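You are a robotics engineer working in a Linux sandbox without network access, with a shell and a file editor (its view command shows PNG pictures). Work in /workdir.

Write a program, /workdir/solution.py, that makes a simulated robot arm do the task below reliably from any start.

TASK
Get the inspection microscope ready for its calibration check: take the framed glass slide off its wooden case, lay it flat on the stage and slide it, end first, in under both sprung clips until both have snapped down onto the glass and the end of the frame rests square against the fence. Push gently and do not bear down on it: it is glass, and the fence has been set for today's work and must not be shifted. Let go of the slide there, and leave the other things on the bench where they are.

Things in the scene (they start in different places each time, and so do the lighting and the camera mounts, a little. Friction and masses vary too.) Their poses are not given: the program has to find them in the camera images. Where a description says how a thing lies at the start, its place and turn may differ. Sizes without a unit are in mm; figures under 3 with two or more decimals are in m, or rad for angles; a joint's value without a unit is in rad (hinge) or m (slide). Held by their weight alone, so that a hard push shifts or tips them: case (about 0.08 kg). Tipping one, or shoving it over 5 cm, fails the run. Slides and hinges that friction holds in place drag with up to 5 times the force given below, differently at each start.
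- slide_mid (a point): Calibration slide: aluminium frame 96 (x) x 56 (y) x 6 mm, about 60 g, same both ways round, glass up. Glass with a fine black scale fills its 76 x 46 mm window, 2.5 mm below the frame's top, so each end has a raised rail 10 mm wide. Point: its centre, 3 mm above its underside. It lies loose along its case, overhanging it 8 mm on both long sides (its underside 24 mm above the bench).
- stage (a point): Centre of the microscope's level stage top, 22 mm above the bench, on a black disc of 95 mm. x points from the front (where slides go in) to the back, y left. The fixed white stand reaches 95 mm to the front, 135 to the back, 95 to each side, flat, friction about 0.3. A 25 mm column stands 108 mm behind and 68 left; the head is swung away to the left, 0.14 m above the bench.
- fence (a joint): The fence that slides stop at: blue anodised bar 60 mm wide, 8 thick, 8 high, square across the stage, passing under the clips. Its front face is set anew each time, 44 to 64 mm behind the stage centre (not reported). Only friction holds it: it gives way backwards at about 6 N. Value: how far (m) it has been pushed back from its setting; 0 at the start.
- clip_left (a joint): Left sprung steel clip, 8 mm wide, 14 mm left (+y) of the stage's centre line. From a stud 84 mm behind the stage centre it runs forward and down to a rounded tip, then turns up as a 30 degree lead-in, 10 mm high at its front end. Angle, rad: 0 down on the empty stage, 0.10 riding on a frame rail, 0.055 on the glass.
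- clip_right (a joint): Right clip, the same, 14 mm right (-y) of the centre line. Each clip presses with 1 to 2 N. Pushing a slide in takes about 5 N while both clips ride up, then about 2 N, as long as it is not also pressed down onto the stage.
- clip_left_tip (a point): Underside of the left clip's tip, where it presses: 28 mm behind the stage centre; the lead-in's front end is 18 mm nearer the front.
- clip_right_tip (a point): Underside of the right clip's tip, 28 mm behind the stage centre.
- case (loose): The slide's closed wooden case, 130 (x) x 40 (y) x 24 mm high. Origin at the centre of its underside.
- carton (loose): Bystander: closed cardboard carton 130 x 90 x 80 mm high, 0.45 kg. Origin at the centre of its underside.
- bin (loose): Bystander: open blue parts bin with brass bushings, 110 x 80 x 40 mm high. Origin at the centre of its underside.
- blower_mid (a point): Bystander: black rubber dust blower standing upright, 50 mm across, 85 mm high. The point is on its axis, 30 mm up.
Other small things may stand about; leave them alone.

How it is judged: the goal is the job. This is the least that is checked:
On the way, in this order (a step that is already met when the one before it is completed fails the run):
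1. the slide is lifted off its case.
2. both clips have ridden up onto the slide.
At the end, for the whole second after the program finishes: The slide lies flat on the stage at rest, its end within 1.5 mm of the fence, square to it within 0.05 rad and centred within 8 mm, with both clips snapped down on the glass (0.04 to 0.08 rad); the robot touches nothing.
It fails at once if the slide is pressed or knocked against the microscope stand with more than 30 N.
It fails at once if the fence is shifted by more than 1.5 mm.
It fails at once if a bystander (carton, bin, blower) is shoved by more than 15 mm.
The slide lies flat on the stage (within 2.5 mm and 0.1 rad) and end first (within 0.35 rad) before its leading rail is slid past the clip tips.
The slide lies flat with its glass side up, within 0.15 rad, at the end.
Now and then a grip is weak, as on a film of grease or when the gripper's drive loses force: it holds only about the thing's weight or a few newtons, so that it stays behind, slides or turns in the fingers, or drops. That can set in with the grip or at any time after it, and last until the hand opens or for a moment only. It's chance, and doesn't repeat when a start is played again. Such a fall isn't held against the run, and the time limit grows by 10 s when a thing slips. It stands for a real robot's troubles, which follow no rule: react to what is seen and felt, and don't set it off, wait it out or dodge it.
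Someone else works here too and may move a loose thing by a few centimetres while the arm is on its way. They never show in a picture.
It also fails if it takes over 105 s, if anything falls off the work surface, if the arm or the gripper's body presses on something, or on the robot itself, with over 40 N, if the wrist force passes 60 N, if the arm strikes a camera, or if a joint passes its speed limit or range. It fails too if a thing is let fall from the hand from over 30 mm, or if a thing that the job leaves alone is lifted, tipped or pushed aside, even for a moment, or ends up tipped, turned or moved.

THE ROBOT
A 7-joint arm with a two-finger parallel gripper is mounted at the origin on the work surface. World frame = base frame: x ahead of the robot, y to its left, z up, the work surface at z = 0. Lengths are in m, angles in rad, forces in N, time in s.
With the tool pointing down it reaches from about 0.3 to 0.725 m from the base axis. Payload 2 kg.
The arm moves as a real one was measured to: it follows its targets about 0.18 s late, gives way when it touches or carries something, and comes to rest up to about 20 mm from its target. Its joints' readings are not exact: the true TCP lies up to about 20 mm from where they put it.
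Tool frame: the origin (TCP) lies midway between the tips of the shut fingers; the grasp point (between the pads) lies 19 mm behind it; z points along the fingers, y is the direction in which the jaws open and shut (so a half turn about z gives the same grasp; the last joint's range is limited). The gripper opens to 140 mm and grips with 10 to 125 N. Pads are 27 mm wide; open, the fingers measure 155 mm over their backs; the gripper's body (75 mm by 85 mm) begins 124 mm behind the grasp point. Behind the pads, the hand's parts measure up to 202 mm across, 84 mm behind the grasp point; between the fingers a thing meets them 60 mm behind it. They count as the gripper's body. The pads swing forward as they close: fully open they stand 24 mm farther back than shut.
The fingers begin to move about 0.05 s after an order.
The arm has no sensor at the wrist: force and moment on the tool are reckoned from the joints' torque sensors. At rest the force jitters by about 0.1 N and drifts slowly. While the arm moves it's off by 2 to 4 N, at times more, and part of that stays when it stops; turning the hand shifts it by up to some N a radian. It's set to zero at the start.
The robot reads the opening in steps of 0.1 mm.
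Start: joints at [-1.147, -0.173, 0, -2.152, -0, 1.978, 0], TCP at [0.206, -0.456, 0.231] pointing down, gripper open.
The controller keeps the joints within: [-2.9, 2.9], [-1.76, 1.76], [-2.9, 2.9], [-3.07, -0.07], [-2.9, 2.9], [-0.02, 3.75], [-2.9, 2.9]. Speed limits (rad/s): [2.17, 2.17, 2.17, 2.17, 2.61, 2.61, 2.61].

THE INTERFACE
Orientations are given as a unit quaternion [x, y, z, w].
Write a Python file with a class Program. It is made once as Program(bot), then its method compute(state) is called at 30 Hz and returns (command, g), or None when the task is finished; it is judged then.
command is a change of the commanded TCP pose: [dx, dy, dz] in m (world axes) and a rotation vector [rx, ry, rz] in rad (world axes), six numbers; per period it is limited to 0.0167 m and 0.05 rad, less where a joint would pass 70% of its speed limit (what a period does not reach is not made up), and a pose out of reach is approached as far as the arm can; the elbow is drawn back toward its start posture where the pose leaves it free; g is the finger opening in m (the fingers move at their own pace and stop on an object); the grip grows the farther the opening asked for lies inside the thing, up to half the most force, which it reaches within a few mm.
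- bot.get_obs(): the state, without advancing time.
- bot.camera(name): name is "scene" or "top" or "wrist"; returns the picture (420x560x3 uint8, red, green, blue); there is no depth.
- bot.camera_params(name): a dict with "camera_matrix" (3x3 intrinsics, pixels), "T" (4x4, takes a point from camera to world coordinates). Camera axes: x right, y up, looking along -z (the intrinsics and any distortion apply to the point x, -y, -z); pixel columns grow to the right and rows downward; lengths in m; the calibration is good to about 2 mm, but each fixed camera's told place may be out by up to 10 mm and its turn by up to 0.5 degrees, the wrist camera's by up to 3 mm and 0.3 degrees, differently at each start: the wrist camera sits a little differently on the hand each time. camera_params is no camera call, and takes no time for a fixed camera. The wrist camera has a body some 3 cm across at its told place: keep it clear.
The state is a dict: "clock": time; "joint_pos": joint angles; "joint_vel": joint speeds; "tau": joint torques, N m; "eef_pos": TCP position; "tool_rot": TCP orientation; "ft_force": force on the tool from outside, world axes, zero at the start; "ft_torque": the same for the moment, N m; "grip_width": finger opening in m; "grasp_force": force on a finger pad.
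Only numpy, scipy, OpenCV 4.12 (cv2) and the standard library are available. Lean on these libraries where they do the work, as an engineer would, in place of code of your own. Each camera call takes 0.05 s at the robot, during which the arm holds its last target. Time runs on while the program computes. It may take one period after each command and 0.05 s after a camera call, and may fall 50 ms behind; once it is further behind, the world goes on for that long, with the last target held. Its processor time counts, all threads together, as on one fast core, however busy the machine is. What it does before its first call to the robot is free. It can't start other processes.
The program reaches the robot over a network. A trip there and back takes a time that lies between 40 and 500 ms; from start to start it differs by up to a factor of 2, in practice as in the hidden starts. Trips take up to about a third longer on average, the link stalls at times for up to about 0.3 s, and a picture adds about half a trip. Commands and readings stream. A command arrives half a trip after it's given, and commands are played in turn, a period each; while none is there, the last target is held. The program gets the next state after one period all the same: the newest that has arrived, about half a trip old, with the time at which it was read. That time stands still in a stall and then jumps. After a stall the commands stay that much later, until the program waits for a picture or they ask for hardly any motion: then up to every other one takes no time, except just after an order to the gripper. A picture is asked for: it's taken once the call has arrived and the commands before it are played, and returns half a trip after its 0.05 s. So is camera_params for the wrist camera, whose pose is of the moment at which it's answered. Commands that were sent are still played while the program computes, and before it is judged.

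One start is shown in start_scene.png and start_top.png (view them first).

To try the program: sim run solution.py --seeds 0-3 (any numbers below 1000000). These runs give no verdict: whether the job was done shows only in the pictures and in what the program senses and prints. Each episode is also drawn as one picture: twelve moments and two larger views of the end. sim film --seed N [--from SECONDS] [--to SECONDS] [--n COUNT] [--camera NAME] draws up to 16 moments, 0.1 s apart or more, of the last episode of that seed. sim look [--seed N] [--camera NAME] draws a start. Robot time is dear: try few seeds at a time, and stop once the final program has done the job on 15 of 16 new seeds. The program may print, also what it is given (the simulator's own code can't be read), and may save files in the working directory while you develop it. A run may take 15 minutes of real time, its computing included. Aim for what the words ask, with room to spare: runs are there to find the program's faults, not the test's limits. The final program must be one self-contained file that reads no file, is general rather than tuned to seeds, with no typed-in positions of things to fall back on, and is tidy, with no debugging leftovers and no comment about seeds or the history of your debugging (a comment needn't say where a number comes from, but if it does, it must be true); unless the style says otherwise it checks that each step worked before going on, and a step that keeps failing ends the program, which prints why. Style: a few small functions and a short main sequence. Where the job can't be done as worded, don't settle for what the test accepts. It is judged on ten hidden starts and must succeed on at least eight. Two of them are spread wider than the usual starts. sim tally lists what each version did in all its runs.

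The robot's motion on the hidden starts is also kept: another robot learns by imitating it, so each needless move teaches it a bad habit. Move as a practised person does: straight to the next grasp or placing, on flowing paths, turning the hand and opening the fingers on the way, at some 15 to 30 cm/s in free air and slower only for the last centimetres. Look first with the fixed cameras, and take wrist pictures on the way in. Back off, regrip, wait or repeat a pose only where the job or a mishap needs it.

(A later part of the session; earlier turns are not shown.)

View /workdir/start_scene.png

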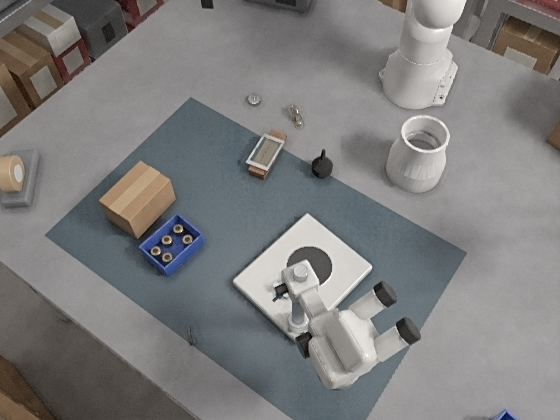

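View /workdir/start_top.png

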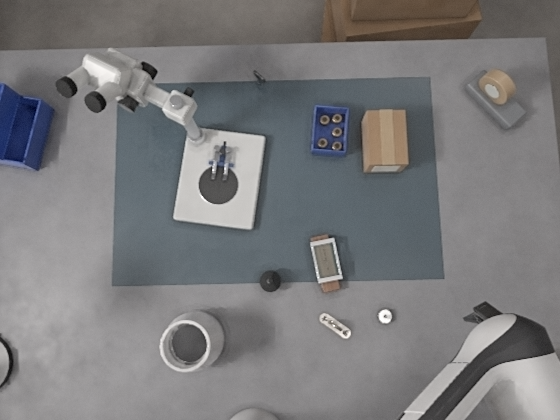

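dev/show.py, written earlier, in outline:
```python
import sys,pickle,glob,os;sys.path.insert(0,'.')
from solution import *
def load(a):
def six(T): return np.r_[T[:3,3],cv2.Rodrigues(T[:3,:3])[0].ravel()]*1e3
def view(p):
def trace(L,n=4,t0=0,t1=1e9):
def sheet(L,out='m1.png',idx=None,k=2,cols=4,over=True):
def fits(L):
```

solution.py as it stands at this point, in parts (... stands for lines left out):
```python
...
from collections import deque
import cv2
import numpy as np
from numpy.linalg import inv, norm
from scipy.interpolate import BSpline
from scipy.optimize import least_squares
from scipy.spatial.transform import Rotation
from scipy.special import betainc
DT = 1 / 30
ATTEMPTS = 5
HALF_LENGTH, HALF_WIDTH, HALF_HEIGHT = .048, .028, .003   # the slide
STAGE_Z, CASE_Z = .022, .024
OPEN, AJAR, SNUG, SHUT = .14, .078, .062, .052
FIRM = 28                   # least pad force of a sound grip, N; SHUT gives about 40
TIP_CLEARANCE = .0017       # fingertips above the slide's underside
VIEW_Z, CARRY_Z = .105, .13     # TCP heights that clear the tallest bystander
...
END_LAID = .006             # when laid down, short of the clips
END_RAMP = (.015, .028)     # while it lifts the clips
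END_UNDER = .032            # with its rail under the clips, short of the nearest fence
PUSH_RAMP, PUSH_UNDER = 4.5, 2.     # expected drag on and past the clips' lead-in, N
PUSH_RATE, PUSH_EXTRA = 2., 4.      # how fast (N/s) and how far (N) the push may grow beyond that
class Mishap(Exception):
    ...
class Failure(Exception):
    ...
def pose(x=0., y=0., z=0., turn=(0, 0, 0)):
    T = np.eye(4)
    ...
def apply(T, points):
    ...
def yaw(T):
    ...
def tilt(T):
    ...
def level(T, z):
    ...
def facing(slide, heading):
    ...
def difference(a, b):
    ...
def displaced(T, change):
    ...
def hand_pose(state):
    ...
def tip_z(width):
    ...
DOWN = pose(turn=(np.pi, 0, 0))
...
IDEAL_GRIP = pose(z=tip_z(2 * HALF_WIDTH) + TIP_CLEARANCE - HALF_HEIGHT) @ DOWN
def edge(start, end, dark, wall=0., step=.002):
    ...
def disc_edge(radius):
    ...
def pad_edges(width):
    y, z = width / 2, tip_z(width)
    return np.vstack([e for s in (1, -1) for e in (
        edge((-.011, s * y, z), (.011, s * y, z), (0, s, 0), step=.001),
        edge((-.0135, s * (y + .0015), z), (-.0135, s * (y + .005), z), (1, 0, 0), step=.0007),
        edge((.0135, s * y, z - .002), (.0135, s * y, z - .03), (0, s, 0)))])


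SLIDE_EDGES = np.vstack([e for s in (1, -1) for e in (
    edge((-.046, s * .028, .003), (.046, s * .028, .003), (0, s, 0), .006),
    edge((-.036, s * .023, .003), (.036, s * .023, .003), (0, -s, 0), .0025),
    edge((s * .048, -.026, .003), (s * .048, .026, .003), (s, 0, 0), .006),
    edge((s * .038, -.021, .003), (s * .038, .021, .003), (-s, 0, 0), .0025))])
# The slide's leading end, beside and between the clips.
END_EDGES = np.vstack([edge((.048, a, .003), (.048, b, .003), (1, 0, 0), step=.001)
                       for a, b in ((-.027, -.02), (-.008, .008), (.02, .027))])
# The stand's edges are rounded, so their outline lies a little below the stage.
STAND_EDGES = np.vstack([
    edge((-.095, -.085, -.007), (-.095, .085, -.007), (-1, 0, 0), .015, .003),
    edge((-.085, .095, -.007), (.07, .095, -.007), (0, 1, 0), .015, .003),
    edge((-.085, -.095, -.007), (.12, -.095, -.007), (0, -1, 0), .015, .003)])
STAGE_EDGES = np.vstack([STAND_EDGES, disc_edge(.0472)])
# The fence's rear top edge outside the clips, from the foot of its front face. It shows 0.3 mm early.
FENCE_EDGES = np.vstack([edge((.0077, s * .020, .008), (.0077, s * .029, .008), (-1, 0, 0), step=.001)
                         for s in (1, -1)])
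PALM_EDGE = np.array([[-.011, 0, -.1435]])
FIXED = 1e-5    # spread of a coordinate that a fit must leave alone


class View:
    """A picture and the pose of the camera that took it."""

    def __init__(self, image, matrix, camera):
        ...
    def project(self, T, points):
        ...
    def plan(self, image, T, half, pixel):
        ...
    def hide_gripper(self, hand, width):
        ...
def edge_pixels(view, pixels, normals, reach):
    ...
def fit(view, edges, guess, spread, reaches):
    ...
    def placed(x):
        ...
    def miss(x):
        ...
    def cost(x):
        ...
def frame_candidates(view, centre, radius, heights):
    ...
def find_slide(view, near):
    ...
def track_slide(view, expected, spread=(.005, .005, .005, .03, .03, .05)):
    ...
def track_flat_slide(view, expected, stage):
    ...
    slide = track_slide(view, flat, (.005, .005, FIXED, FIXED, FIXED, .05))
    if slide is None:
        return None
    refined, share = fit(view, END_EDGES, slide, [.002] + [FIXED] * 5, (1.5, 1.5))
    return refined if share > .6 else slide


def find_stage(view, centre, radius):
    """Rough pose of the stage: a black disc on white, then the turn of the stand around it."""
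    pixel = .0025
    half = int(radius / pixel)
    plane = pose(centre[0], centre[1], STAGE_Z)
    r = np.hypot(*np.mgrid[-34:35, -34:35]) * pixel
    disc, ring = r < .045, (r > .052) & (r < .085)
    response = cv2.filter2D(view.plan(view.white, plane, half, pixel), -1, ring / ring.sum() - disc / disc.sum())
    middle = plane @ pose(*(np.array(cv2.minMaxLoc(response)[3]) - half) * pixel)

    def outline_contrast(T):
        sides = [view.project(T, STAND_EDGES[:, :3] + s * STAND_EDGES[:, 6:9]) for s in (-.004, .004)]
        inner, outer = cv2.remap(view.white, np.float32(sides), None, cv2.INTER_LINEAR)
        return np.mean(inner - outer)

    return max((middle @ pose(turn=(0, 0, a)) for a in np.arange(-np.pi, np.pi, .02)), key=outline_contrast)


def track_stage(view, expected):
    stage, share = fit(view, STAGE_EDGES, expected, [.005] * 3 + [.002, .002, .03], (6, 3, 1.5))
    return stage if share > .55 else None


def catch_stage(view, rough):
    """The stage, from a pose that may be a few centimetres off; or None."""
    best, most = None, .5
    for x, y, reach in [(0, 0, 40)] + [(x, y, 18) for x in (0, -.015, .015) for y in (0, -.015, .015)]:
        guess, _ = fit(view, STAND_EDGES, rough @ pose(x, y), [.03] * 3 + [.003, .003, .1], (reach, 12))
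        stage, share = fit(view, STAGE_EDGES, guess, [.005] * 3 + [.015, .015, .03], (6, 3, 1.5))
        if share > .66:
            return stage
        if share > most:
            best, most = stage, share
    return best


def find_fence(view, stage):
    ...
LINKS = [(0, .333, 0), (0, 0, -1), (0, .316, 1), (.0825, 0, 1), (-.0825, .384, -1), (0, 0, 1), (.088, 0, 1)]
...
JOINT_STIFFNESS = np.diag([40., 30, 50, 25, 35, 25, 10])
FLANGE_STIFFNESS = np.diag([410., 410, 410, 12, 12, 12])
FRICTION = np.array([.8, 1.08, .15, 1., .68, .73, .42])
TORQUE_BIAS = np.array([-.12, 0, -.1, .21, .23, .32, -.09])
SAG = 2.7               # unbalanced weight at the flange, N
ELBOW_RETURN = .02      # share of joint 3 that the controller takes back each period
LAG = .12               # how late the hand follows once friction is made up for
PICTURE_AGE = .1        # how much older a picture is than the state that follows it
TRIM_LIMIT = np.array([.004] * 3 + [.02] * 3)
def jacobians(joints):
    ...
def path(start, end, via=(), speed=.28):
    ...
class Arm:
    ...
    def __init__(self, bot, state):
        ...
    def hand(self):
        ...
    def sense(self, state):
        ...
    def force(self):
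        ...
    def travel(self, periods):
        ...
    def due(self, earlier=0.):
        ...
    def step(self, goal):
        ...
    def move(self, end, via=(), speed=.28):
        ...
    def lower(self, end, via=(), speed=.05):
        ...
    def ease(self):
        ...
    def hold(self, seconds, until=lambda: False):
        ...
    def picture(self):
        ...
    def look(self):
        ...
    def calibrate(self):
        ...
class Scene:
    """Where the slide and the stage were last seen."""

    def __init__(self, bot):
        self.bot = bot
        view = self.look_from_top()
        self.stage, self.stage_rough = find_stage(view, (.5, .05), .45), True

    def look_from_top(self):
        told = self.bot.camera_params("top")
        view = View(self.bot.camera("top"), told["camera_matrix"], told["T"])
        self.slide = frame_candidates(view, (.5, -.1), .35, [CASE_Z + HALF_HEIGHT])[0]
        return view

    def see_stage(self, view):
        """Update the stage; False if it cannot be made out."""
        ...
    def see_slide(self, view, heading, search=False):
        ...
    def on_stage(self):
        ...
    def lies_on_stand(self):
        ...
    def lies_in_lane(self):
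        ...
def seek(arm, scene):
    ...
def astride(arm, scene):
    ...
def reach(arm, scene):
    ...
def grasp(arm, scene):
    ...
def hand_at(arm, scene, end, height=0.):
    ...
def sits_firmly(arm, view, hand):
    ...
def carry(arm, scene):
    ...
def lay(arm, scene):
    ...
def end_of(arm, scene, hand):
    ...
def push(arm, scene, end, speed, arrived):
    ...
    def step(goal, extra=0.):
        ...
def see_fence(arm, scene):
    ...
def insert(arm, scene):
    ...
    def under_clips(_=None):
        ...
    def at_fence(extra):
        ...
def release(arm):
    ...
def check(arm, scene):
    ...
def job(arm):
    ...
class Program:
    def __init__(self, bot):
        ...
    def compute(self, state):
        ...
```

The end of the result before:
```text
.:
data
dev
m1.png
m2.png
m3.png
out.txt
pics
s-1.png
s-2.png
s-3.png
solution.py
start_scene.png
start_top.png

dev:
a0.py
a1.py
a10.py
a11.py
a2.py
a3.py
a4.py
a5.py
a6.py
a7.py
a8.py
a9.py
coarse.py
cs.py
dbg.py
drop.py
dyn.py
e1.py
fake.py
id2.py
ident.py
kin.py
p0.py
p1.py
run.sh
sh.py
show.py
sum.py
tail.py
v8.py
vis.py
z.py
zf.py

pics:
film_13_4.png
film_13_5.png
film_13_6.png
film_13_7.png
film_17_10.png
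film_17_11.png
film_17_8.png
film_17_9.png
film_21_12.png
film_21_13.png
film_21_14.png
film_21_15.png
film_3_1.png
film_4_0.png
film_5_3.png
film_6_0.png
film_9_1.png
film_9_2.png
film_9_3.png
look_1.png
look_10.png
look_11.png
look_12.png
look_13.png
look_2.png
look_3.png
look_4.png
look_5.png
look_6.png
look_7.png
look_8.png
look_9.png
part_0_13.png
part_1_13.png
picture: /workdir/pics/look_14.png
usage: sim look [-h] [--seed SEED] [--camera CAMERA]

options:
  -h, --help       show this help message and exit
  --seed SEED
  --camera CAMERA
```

```bash
cd /workdir && cat dev/coarse.py dev/fake.py | head -80; python3 -c "
import cv2;print(cv2.imread('pics/look_14.png').shape)"; mkdir -p tops; for s in $(seq 0 79); do f=$(sim look --seed $s --camera top | awk '{print $2}'); mv $f tops/$s.png; done; ls tops | wc -l; sim tally | tail -3
```

```text
import numpy as np, cv2
from scipy.spatial.transform import Rotation as Rot
FLIP=np.diag([1.,-1,-1,1])
def plan_view(img,K,T,z,lo,hi,res):
    P=K@np.linalg.inv(T@FLIP)[:3]
    H=P@np.array([[res,0,lo[0]],[0,res,lo[1]],[0,0,z],[0,0,1]])
    size=tuple(int(round((hi[i]-lo[i])/res)) for i in(0,1))
    return cv2.warpPerspective(img,H,size,flags=cv2.INTER_LINEAR|cv2.WARP_INVERSE_MAP,borderMode=cv2.BORDER_REPLICATE)
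def grid(half,res,yaw):
    n=int(half/res);a=np.arange(-n,n+1)*res;X,Y=np.meshgrid(a,a)
    return X*np.cos(yaw)+Y*np.sin(yaw),-X*np.sin(yaw)+Y*np.cos(yaw)
def box(x,y,hx,hy,res): return np.clip((hx-abs(x))/res+.5,0,1)*np.clip((hy-abs(y))/res+.5,0,1)
def find_slide(img,K,T):
    res=.0025;lo=(.22,-.55);g=plan_view(img,K,T,.03,lo,(.8,.4),res).min(2).astype(np.float32)
    best=(-1e9,)
    for yaw in np.arange(-np.pi/2,np.pi/2,np.pi/36):
        x,y=grid(.065,res,yaw)
        o=box(x,y,.048,.028,res);i=box(x,y,.038,.023,res);f=o-i;out=box(x,y,.053,.033,res)-o;inn=i-box(x,y,.033,.018,res)
        s=np.minimum(cv2.filter2D(g,-1,f/f.sum()-out/out.sum()),cv2.filter2D(g,-1,f/f.sum()-inn/inn.sum()))
        _,v,_,l=cv2.minMaxLoc(s)
        if v>best[0]:best=(v,lo[0]+l[0]*res,lo[1]+l[1]*res,yaw)
    return best
def find_stage(img,K,T):
    res=.0025;lo=(.22,-.55);g=plan_view(img,K,T,.022,lo,(.8,.45),res).min(2).astype(np.float32)
    x,y=grid(.085,res,0);r=np.hypot(x,y);d=(r<.045)*1.;w=((r>.052)&(r<.085))*1.
    _,v,_,l=cv2.minMaxLoc(cv2.filter2D(g,-1,w/w.sum()-d/d.sum()))
    best=(-1e9,)
    for yaw in np.arange(-np.pi,np.pi,.02):
        x,y=grid(.18,res,yaw);o=box(x-.02,y,.115,.095,res);a=o-box(x-.02,y,.105,.085,res);b=box(x-.02,y,.125,.105,res)-o
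        p=cv2.getRectSubPix(g,x.shape,l)
        s=(p*(a/a.sum()-b/b.sum())).sum()
        if s>best[0]:best=(s,lo[0]+l[0]*res,lo[1]+l[1]*res,yaw)
    return best
if __name__=='__main__':
    import pickle,glob,time
    for f in sorted(glob.glob('data/p0*')):
        d=pickle.load(open(f,'rb'));p=d['top_p'];t=time.process_time()
        print(find_slide(d['top'],p['camera_matrix'],p['T']),time.process_time()-t,find_stage(d['top'],p['camera_matrix'],p['T']))
    for i in range(5,14):
        im=cv2.imread(f'pics/look_{i}.png')[...,::-1].copy()
        print(np.round(find_slide(im,p['camera_matrix'],p['T']),3),np.round(find_stage(im,p['camera_matrix'],p['T']),3))
from ident import *
import solution as S
XF=np.load('data/x.npy')
class World:
    def __init__(w,seed,trip,contact=None):
        r=w.r=np.random.default_rng(seed);X=XF.copy();X[:7]*=r.uniform(.8,1.2,7);X[7:14]*=r.uniform(.7,1.3,7);w.X=X[None];w.trip=trip
        w.q=Q0[None].copy();w.v=0*w.q;w.qd=Q0.copy();w.T=fk(Q0);w.t=-1;w.k=0;w.cmds=[];w.hist=[];w.now=0;w.free=0;w.contact=contact;w.F=np.zeros(3);w.run(0)
    def run(w,t):
        while w.t<t:
            if w.cmds and w.cmds[0][0]<=w.t: c=w.cmds.pop(0)[1];w.T=displaced(w.T,c);w.qd=ikstep(w.qd,w.T,.02)
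            if w.k%4==0: M,w.J,Jf=mats(w.q[0]);w.S=system(w.X,M,w.J,Jf)
            ext=0
            if w.contact: w.F=w.contact(fk(w.q[0]),w.J@w.v[0]);ext=w.F@w.J[:3]
            w.q,w.v=integrate(w.X,w.S,w.q,w.v,w.qd,ext);w.t+=H;w.k+=1;w.hist.append((w.t,w.q[0],w.v[0],w.F))
    def get_obs(w):
        w.run(w.now);t=w.now-w.trip/2-w.r.uniform(0,.03)
        t,q,v,F=next(h for h in reversed(w.hist) if h[0]<=t);T=fk(q)
        return dict(clock=t,joint_pos=q,joint_vel=v,eef_pos=T[:3,3],tool_rot=Rotation.from_matrix(T[:3,:3]).as_quat(),ft_force=F,grip_width=.052,grasp_force=60)
    def camera(w,n): w.now+=w.trip+.05;w.run(w.now);w.shot=fk(next(h for h in reversed(w.hist) if h[0]<=w.now-w.trip/2-.13)[1]);return np.zeros((420,560,3),np.uint8)
    def drive(w,arm,g):
        for c in g: w.cmds.append((w.now+w.trip/2-.02,c));w.now+=DT;arm.sense(w.get_obs())
def scenario(seed,trip):
    w=World(seed,trip);r=w.r;arm=Arm(w,w.get_obs());arm.trip=trip;out=[]
    def pic(): arm.timed_picture('w');out.append(difference(arm.hand,w.shot))
    def err(): out.append(difference(arm.hand,arm.goal))
    sl=pose(r.uniform(.4,.6),r.uniform(-.35,-.1),.027,(0,0,r.uniform(-.8,.6)));sg=pose(r.uniform(.47,.6),r.uniform(.05,.17),.025,(0,0,r.uniform(-.3,.3)))
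    jit=lambda s:pose(*r.normal(0,s,2),r.normal(0,s/3),(0,0,r.normal(0,s*3)))
    def g():
        yield from arm.move(at_height(sl@jit(.012)@DOWN,.105));pic()
        o=pose(z=.014)@sl@DOWN;yield from arm.move(o,[pose(z=.04)@o],.14);yield from arm.hold(.1);pic();err()
        yield from arm.move(sl@jit(.001)@DOWN,speed=.05);yield from arm.hold(trip+.2);err();yield from arm.hold(.5);err()
        hv=at_height(sg@jit(.01)@pose(-.042)@DOWN,.085);yield from arm.move(hv,[at_height(arm.goal,.135),at_height(hv,.125)]);pic()
        o=pose(z=.008)@sg@pose(-.042)@DOWN;yield from arm.move(o,[pose(z=.025)@o],.12);yield from arm.hold(.1);pic();err()
        yield from arm.move(sg@pose(-.042)@DOWN,speed=.04);yield from arm.hold(trip+.2);err()
        yield from arm.move(sg@pose(-.01)@DOWN,speed=.02);yield from arm.hold(trip+.2);err()
    w.drive(arm,g());return np.array(out)*1e3
def one(a):
    S.GAIN,S.COMP,S.WID,S.PA,S.PB,S.T0,S.LAG=a[0];return scenario(*a[1:])
if __name__=='__main__':
(420, 560, 3)
80
version 8, dev/dbg.py: 4 runs, on seeds 8-11; peak wrist force 9 N, highest fall 96 mm, largest shift of a thing to be left alone 0 mm
version 9, dev/dbg.py: 4 runs, on seeds 12-15; peak wrist force 26 N, highest fall 0 mm, largest shift of a thing to be left alone 0 mm
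The program as it stands hasn't run.
```

```bash
cd /workdir && cat > dev/tp.py <<'E'
from show import *
L=load(-1);P=L['top_p']
def V(s): return View(cv2.imread(f'tops/{s}.png')[...,::-1].copy(),P['camera_matrix'],P['T'])
def tile(v,T,s):
    im=v.plan(v.image,T,60,.0025).copy();cv2.putText(im,str(s),(2,12),0,.45,(255,255,0),1);return im
if __name__=='__main__':
    A=[];B=[]
    N=len(glob.glob('tops/*'))
    for s in range(int(sys.argv[1]),int(sys.argv[2])):
        v=V(s);T=find_stage(v,(.5,.05),.45);C=frame_candidates(v,(.5,-.1),.35,[CASE_Z+HALF_HEIGHT])[0]
        print(s,six(T)[[0,1,5]].round(),six(C)[[0,1,5]].round());A.append(tile(v,T,s));b=v.plan(v.image,C,60,.0012).copy();cv2.putText(b,str(s),(2,12),0,.45,(255,255,0),1);B.append(b)
    for n,ims in(('m1.png',A),('m2.png',B)): cv2.imwrite(n,np.vstack([np.hstack(ims[i:i+10]) for i in range(0,len(ims),10)])[...,::-1])
E
python3 dev/tp.py 0 80
```

View /workdir/m1.png

View /workdir/m2.png

```text
0 [565.0 185.0 -262.0] [559.0 -219.0 -262.0]
1 [442.0 150.0 318.0] [465.0 -272.0   0.0]
2 [550.0 110.0 -242.0] [420.0 -135.0   0.0]
3 [505.0 108.0  58.0] [448.0 -333.0  87.0]
4 [528.0 188.0 -242.0] [486.0 -89.0 611.0]
5 [572.0  68.0 -102.0] [532.0 -333.0 -611.0]
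6 [545.0 103.0 -62.0] [425.0 -216.0 262.0]
7 [500.0 168.0 -162.0] [497.0 -332.0 -262.0]
8 [455.0 130.0 178.0] [393.0 -291.0 -873.0]
9 [485.0 188.0 218.0] [472.0 -153.0 -524.0]
10 [555.0  53.0 -202.0] [411.0 -266.0 -611.0]
11 [570.0  15.0 -242.0] [502.0 -310.0   0.0]
12 [472.0  65.0 -182.0] [525.0 -149.0 611.0]
13 [705.0 500.0 3138.0] [532.0 -146.0 436.0]
14 [525.0 170.0 238.0] [594.0 -118.0 524.0]
15 [528.0  80.0 -262.0] [403.0 -169.0 -349.0]
16 [578.0  50.0 -42.0] [504.0 -280.0 -262.0]
17 [530.0  88.0 -62.0] [422.0 -120.0 349.0]
18 [630.0  18.0 -242.0] [462.0 -121.0  87.0]
19 [530.0 235.0 -242.0] [501.0 -269.0 -611.0]
20 [580.0 158.0  38.0] [365.0 -259.0 -175.0]
21 [538.0  60.0 -202.0] [558.0 -196.0 611.0]
22 [562.0  98.0 118.0] [537.0 -215.0 -785.0]
23 [592.0  48.0 -222.0] [619.0 -201.0 524.0]
24 [505.0 125.0  -2.0] [498.0 -242.0 524.0]
25 [492.0  58.0 -22.0] [536.0 -275.0 -873.0]
26 [740.0 500.0 -1822.0] [450.0 -307.0   0.0]
27 [588.0  18.0 -102.0] [484.0 -170.0 -436.0]
28 [468.0 165.0 -262.0] [540.0 -85.0   0.0]
29 [415.0  92.0 -102.0] [402.0 -224.0 -262.0]
30 [478.0  53.0 118.0] [422.0 -256.0 -175.0]
31 [470.0  58.0 -22.0] [502.0 -188.0 524.0]
32 [495.0 143.0 -62.0] [498.0 -148.0 -87.0]
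33 [530.0 108.0 -142.0] [556.0 -129.0 -436.0]
34 [520.0  82.0  98.0] [536.0 -200.0  87.0]
35 [507.0  -2.0 298.0] [487.0 -307.0 524.0]
36 [522.0  38.0 -42.0] [464.0 -119.0 -349.0]
37 [442.0 180.0 158.0] [418.0 -121.0 -349.0]
38 [738.0 500.0 438.0] [400.0 -291.0 -436.0]
39 [495.0 205.0 -82.0] [529.0 -256.0  87.0]
40 [505.0  45.0 -222.0] [507.0 -279.0 -87.0]
41 [568.0 182.0 218.0] [570.0 -290.0   0.0]
42 [590.0  32.0 118.0] [632.0 -217.0 -524.0]
43 [592.0 -35.0 218.0] [465.0 -298.0 -349.0]
44 [518.0  25.0 338.0] [455.0 -321.0 349.0]
45 [542.0 -20.0 218.0] [572.0 -278.0   0.0]
46 [522.0  98.0 118.0] [501.0 -102.0 436.0]
47 [465.0 150.0 -182.0] [489.0 -291.0 -175.0]
48 [550.0  -2.0 118.0] [403.0 -230.0 -87.0]
49 [525.0 140.0 118.0] [521.0 -188.0 175.0]
50 [505.0 170.0 298.0] [556.0 -328.0 -175.0]
51 [492.0  88.0 -162.0] [454.0 -219.0 -175.0]
52 [552.0  90.0 -262.0] [628.0 -245.0 -436.0]
53 [578.0 172.0 298.0] [623.0 -103.0 262.0]
54 [475.0  -5.0  78.0] [376.0 -212.0 349.0]
55 [555.0 155.0 -142.0] [499.0 -235.0 -349.0]
56 [485.0  73.0 198.0] [437.0 -191.0 524.0]
57 [605.0  13.0 -62.0] [447.0 -312.0 -175.0]
58 [515.0 213.0 -142.0] [403.0 -338.0 -262.0]
59 [520.0 268.0 -82.0] [518.0 -118.0 -611.0]
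60 [498.0  98.0 298.0] [386.0 -237.0 -611.0]
61 [490.0 148.0 138.0] [619.0 -223.0 -611.0]
62 [485.0 238.0 -82.0] [488.0 -282.0 436.0]
63 [488.0 270.0  58.0] [547.0 -210.0   0.0]
64 [518.0  92.0 -62.0] [537.0 -284.0 -349.0]
65 [548.0  90.0 -162.0] [393.0 -116.0 -436.0]
66 [600.0  28.0  98.0] [576.0 -147.0 349.0]
67 [472.0  53.0 -102.0] [419.0 -131.0 -524.0]
68 [542.0 122.0 118.0] [515.0 -250.0 524.0]
69 [562.0 100.0 178.0] [515.0 -148.0   0.0]
70 [572.0  28.0 298.0] [437.0 -338.0 -87.0]
71 [572.0   3.0 118.0] [423.0 -195.0 175.0]
72 [465.0 -80.0 -222.0] [401.0 -234.0  87.0]
73 [470.0  42.0 318.0] [416.0 -229.0 175.0]
74 [512.0  55.0 118.0] [370.0 -137.0 960.0]
75 [412.0  60.0 178.0] [564.0 -256.0 -87.0]
76 [492.0 195.0 158.0] [470.0 -82.0 -175.0]
77 [512.0 162.0 -82.0] [369.0 -311.0 -262.0]
78 [512.0 135.0 238.0] [605.0 -242.0 436.0]
79 [520.0  90.0 -282.0] [537.0 -124.0  87.0]
```

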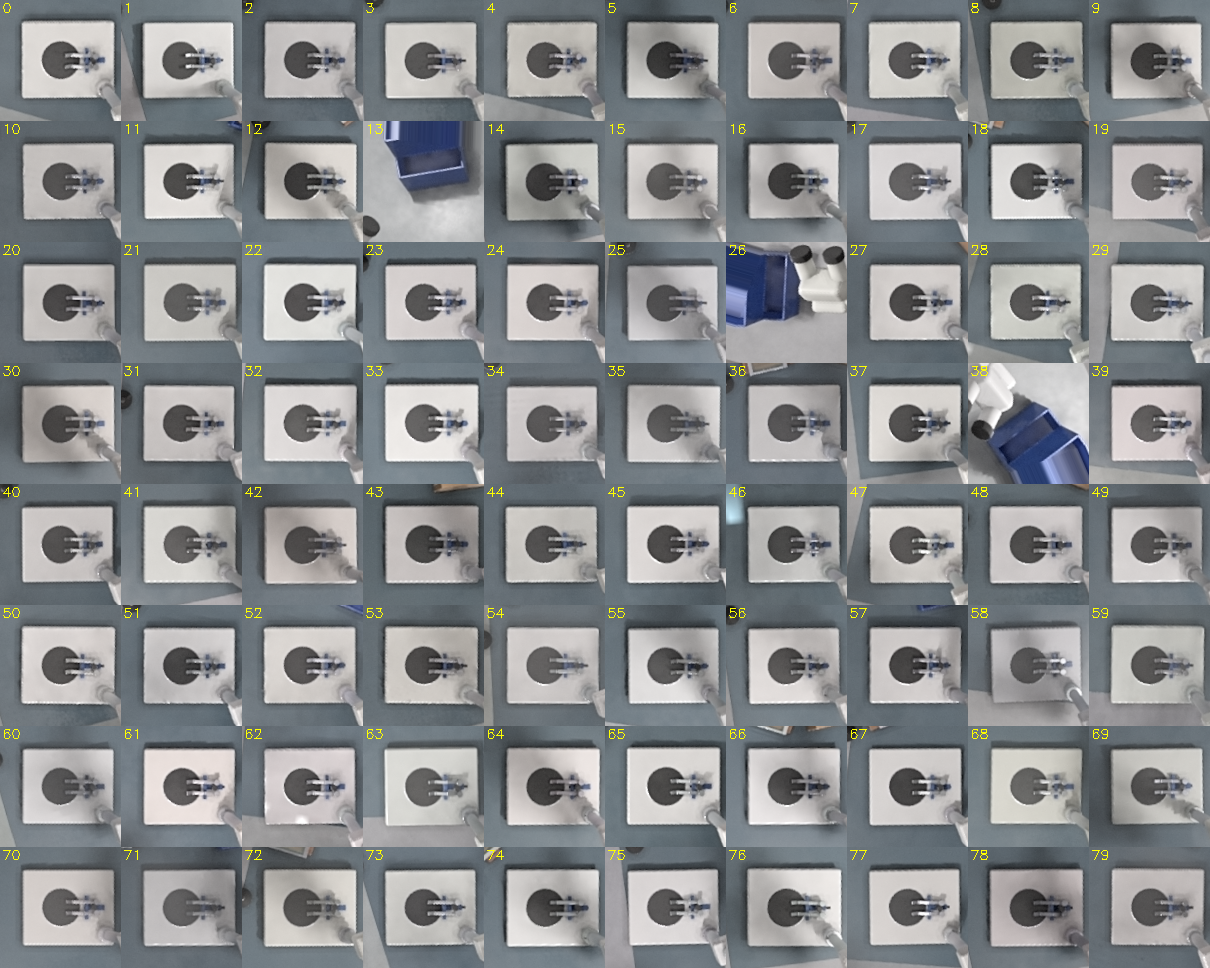

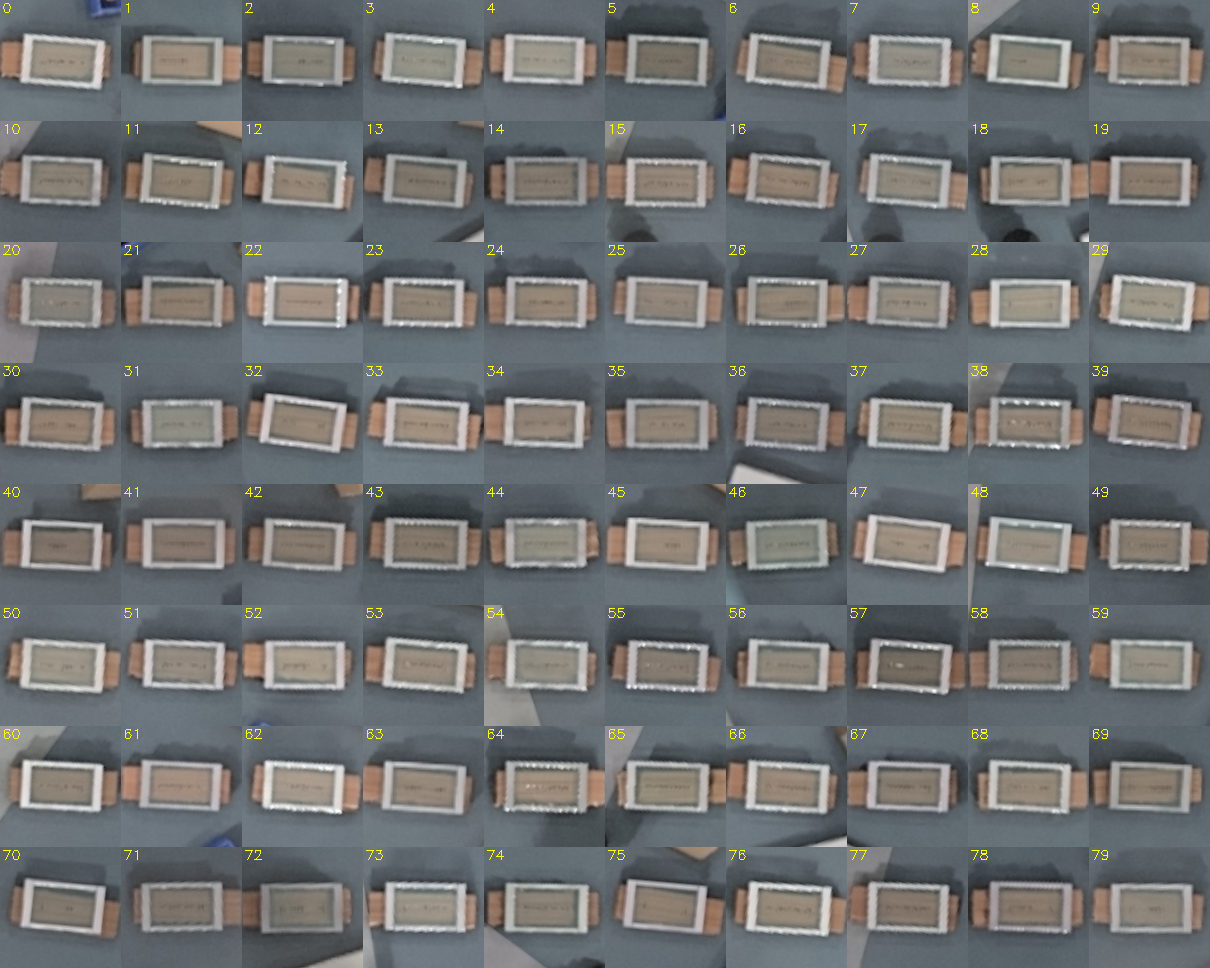

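```bash
cd /workdir && python3 - <<'E'
s=open('solution.py').read()
i=s.index('def find_stage(');j=s.index('def track_stage(')
s=s[:i]+'''def find_stage(view, centre, radius):
    """Rough pose of the stage: a black disc with white all round, then the turn of the stand and clips."""
    def brightness(T, points):
        return cv2.remap(view.white, np.float32([view.project(T, points)]), None, cv2.INTER_LINEAR).mean()

    def contrast(T):
        outline, outward = STAND_EDGES[:, :3], .004 * STAND_EDGES[:, 6:9]
        return brightness(T, outline - outward) - brightness(T, outline + outward) - brightness(T, CLIP_MOUNT)

    pixel = .0025
    half = int(radius / pixel)
    plane = pose(centre[0], centre[1], STAGE_Z)
    plan = np.maximum(view.plan(view.white, plane, half, pixel), 0)
    y, x = np.mgrid[-26:27, -26:27] * pixel
    r, sector = np.hypot(x, y), np.floor(np.arctan2(y, x) / (np.pi / 4)) % 8
    steps = []
    for k in range(8):
        inside, outside = (sector == k) & (abs(r - .038) < .007), (sector == k) & (abs(r - .057) < .007)
        steps.append(cv2.filter2D(plan, -1, outside / outside.sum() - inside / inside.sum()))
    # The clips may spoil two of the sectors.
    _, step, _, spot = cv2.minMaxLoc(np.sort(steps, axis=0)[2:5].mean(axis=0))
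    if step < 30:
        raise Failure("the stage cannot be found")
    middle = plane @ pose(*(np.array(spot) - half) * pixel)
    return max((middle @ pose(turn=(0, 0, a)) for a in np.arange(-np.pi, np.pi, .02)), key=contrast)


'''+s[j:]
s=s.replace("PALM_EDGE =","CLIP_MOUNT = np.mgrid[.055:.1:.005, -.02:.021:.005, .008:.009].reshape(3, -1).T\nPALM_EDGE =",1)
open('solution.py','w').write(s)
E
cat > dev/tm.py <<'E'
from tp import *
import solution as S,inspect,time
src=inspect.getsource(find_stage).replace("    if step < 30","    R=np.sort(steps, axis=0)[2:5].mean(axis=0);cv2.circle(R,spot,20,0,-1);o=[step,R.max()]\n    if step < 30").replace("    return max((","    A=np.arange(-np.pi,np.pi,.02);c=np.array([contrast(middle@pose(turn=(0,0,a))) for a in A]);a=A[c.argmax()];return o+[c.max()-c[np.cos(A-a)<.9].max(),a,six(middle)[0],six(middle)[1]]\n    return max((")
exec(src,S.__dict__);t=time.process_time()
R=np.array([S.find_stage(V(s),(.5,.05),.45) for s in range(int(sys.argv[1]),int(sys.argv[2]))]);print((time.process_time()-t)/len(R))
np.set_printoptions(formatter={'float':lambda x:'%6.2f'%x})
print(R.min(0),np.median(R,0),R.max(0),sep='\n');print(R.argmin(0),R.argmax(0))
E
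python3 dev/tm.py 0 80; python3 dev/tp.py 0 80 | awk '{print $1,$2,$3,$4,$5}' | head -30
```

View /workdir/m1.png

```text
0 [565.0 182.0 -262.0] [559.0
1 [440.0 150.0 318.0] [465.0
2 [550.0 108.0 -242.0] [420.0
3 [505.0 108.0 58.0] [448.0
4 [530.0 188.0 -242.0] [486.0
5 [195.0 145.0 -1802.0] [532.0
6 [548.0 103.0 -62.0] [425.0
7 [500.0 168.0 -162.0] [497.0
8 [458.0 130.0 178.0] [393.0
9 [185.0 138.0 -1842.0] [472.0
10 [558.0 53.0 -202.0] [411.0
11 [572.0 15.0 -242.0] [502.0
12 [472.0 65.0 -182.0] [525.0
13 [602.0 28.0 -102.0] [532.0
14 [212.0 155.0 -1662.0] [594.0
15 [525.0 80.0 -262.0] [403.0
16 [578.0 50.0 -42.0] [504.0
17 [532.0 88.0 -82.0] [422.0
18 [633.0 18.0 -242.0] [462.0
19 [532.0 235.0 -242.0] [501.0
20 [582.0 158.0 38.0] [365.0
21 [540.0 60.0 -202.0] [558.0
22 [565.0 98.0 118.0] [537.0
23 [595.0 48.0 -222.0] [619.0
24 [507.0 125.0 -2.0] [498.0
25 [490.0 60.0 -2.0] [536.0
26 [495.0 92.0 138.0] [450.0
27 [590.0 18.0 -102.0] [484.0
28 [468.0 165.0 -262.0] [540.0
29 [415.0 92.0 -102.0] [402.0
Traceback (most recent call last):
  File "/workdir/dev/tm.py", line 5, in <module>
    R=np.array([S.find_stage(V(s),(.5,.05),.45) for s in range(int(sys.argv[1]),int(sys.argv[2]))]);print((time.process_time()-t)/len(R))
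                ~~~~~~~~~~~~^^^^^^^^^^^^^^^^^^^
  File "<string>", line 26, in find_stage
NameError: name 'six' is not defined
```

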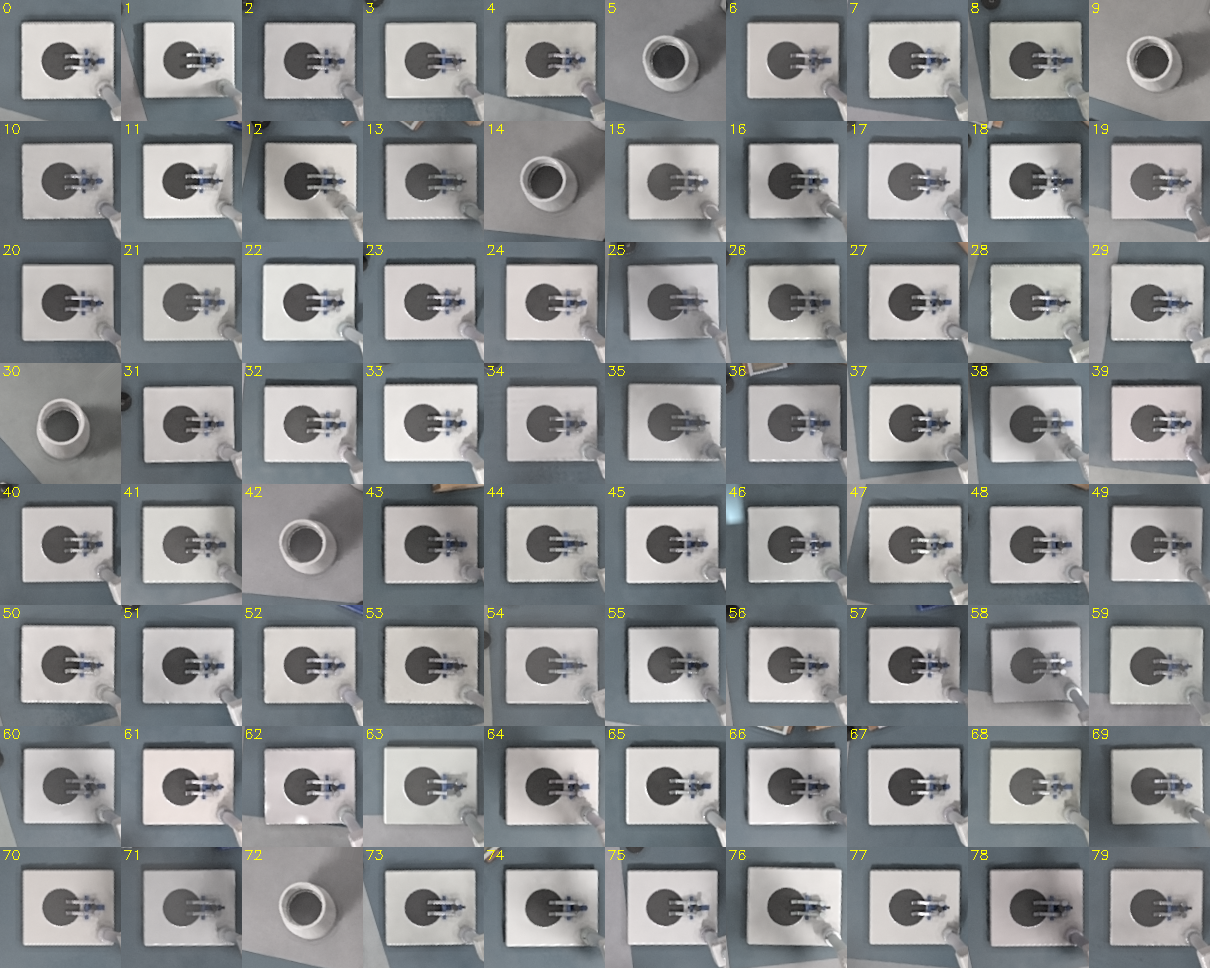

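```bash
cd /workdir && python3 - <<'E'
s=open('solution.py').read()
i=s.index('def find_stage(');j=s.index('def track_stage(')
s=s[:i]+'''def disc_candidates(view, centre, radius, count=4):
    """Places at the stage's height where a dark disc shows on white."""
    pixel = .0025
    half = int(radius / pixel)
    plane = pose(centre[0], centre[1], STAGE_Z)
    r = np.hypot(*np.mgrid[-34:35, -34:35]) * pixel
    disc, ring = r < .045, (r > .052) & (r < .085)
    plan = np.maximum(view.plan(view.white, plane, half, pixel), 0)
    response = cv2.filter2D(plan, -1, ring / ring.sum() - disc / disc.sum())
    for _ in range(count):
        spot = cv2.minMaxLoc(response)[3]
        cv2.circle(response, spot, 30, 0, -1)
        yield plane @ pose(*(np.array(spot) - half) * pixel)


def find_stage(view, centre, radius):
    """Rough pose of the stage: where its disc, its stand's outline and its clips all show; or None."""
    dark = np.vstack([STAGE_EDGES[:, :3] + .005 * STAGE_EDGES[:, 6:9], CLIP_MOUNT])
    bright = np.vstack([STAGE_EDGES[:, :3] - .005 * STAGE_EDGES[:, 6:9], CLIP_MOUNT * (-.5, 1, 0) - (.035, 0, 0)])

    def likeness(T):
        pixels = np.float32([view.project(T, bright), view.project(T, dark)])
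        light, shade = cv2.remap(view.white, pixels, None, cv2.INTER_LINEAR)
        return np.clip((light - shade) / 50, -1, 1).mean()

    stage = max((T @ pose(turn=(0, 0, angle)) for T in disc_candidates(view, centre, radius)
                 for angle in np.arange(-np.pi, np.pi, .03)), key=likeness)
    return stage if likeness(stage) > .55 else None


'''+s[j:]
s=s.replace("CLIP_MOUNT = np.mgrid[.055:.1:.005, -.02:.021:.005, .008:.009]","CLIP_MOUNT = np.mgrid[.06:.1:.005, -.015:.016:.005, .008:.009]")
s=s.replace("""True

    def look_from_top""","""True
        if self.stage is None:
            raise Failure("the stage cannot be found")

    def look_from_top""")
open('solution.py','w').write(s)
E
cat > dev/tm.py <<'E'
from tp import *
import solution as S,inspect,time
S.six=six
src=inspect.getsource(find_stage).replace("    return stage if","    A=np.arange(-np.pi,np.pi,.03);D=list(disc_candidates(view,centre,radius));c=np.array([[likeness(T@pose(turn=(0,0,a))) for a in A] for T in D]);k=c.max(1).argmax();a=yaw(stage);return [c.max(),k,np.delete(c,k,0).max(),c.max()-np.delete(c,k,0).max(),c.max()-c[k][np.cos(A-a)<.9].max(),a,six(stage)[0],six(stage)[1]]\n    return stage if")
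t=time.process_time();find_stage(V(0),(.5,.05),.45);print(time.process_time()-t)
exec(src,S.__dict__)
R=np.array([S.find_stage(V(s),(.5,.05),.45) for s in range(int(sys.argv[1]),int(sys.argv[2]))])
np.set_printoptions(formatter={'float':lambda x:'%6.2f'%x})
print(R.min(0),np.median(R,0),R.max(0),sep='\n');print(R.argmin(0),R.argmax(0))
E
for s in $(seq 80 199); do f=$(sim look --seed $s --camera top | awk '{print $2}'); mv $f tops/$s.png; done; python3 dev/tm.py 0 200; python3 dev/tp.py 80 200 >/dev/null
```

View /workdir/m1.png

View /workdir/m2.png

```text
0.10166381499999999
[  0.75   0.00   0.26   0.34   0.04  -0.32 412.50 -80.00]
[  0.95   0.00   0.41   0.55   0.27   0.01 523.75  96.25]
[  0.99   2.00   0.52   0.68   0.33   0.34 630.00 270.00]
[ 58   0   4  58 149  89  75  72] [ 55 106 133 172  79   1  18  63]
```

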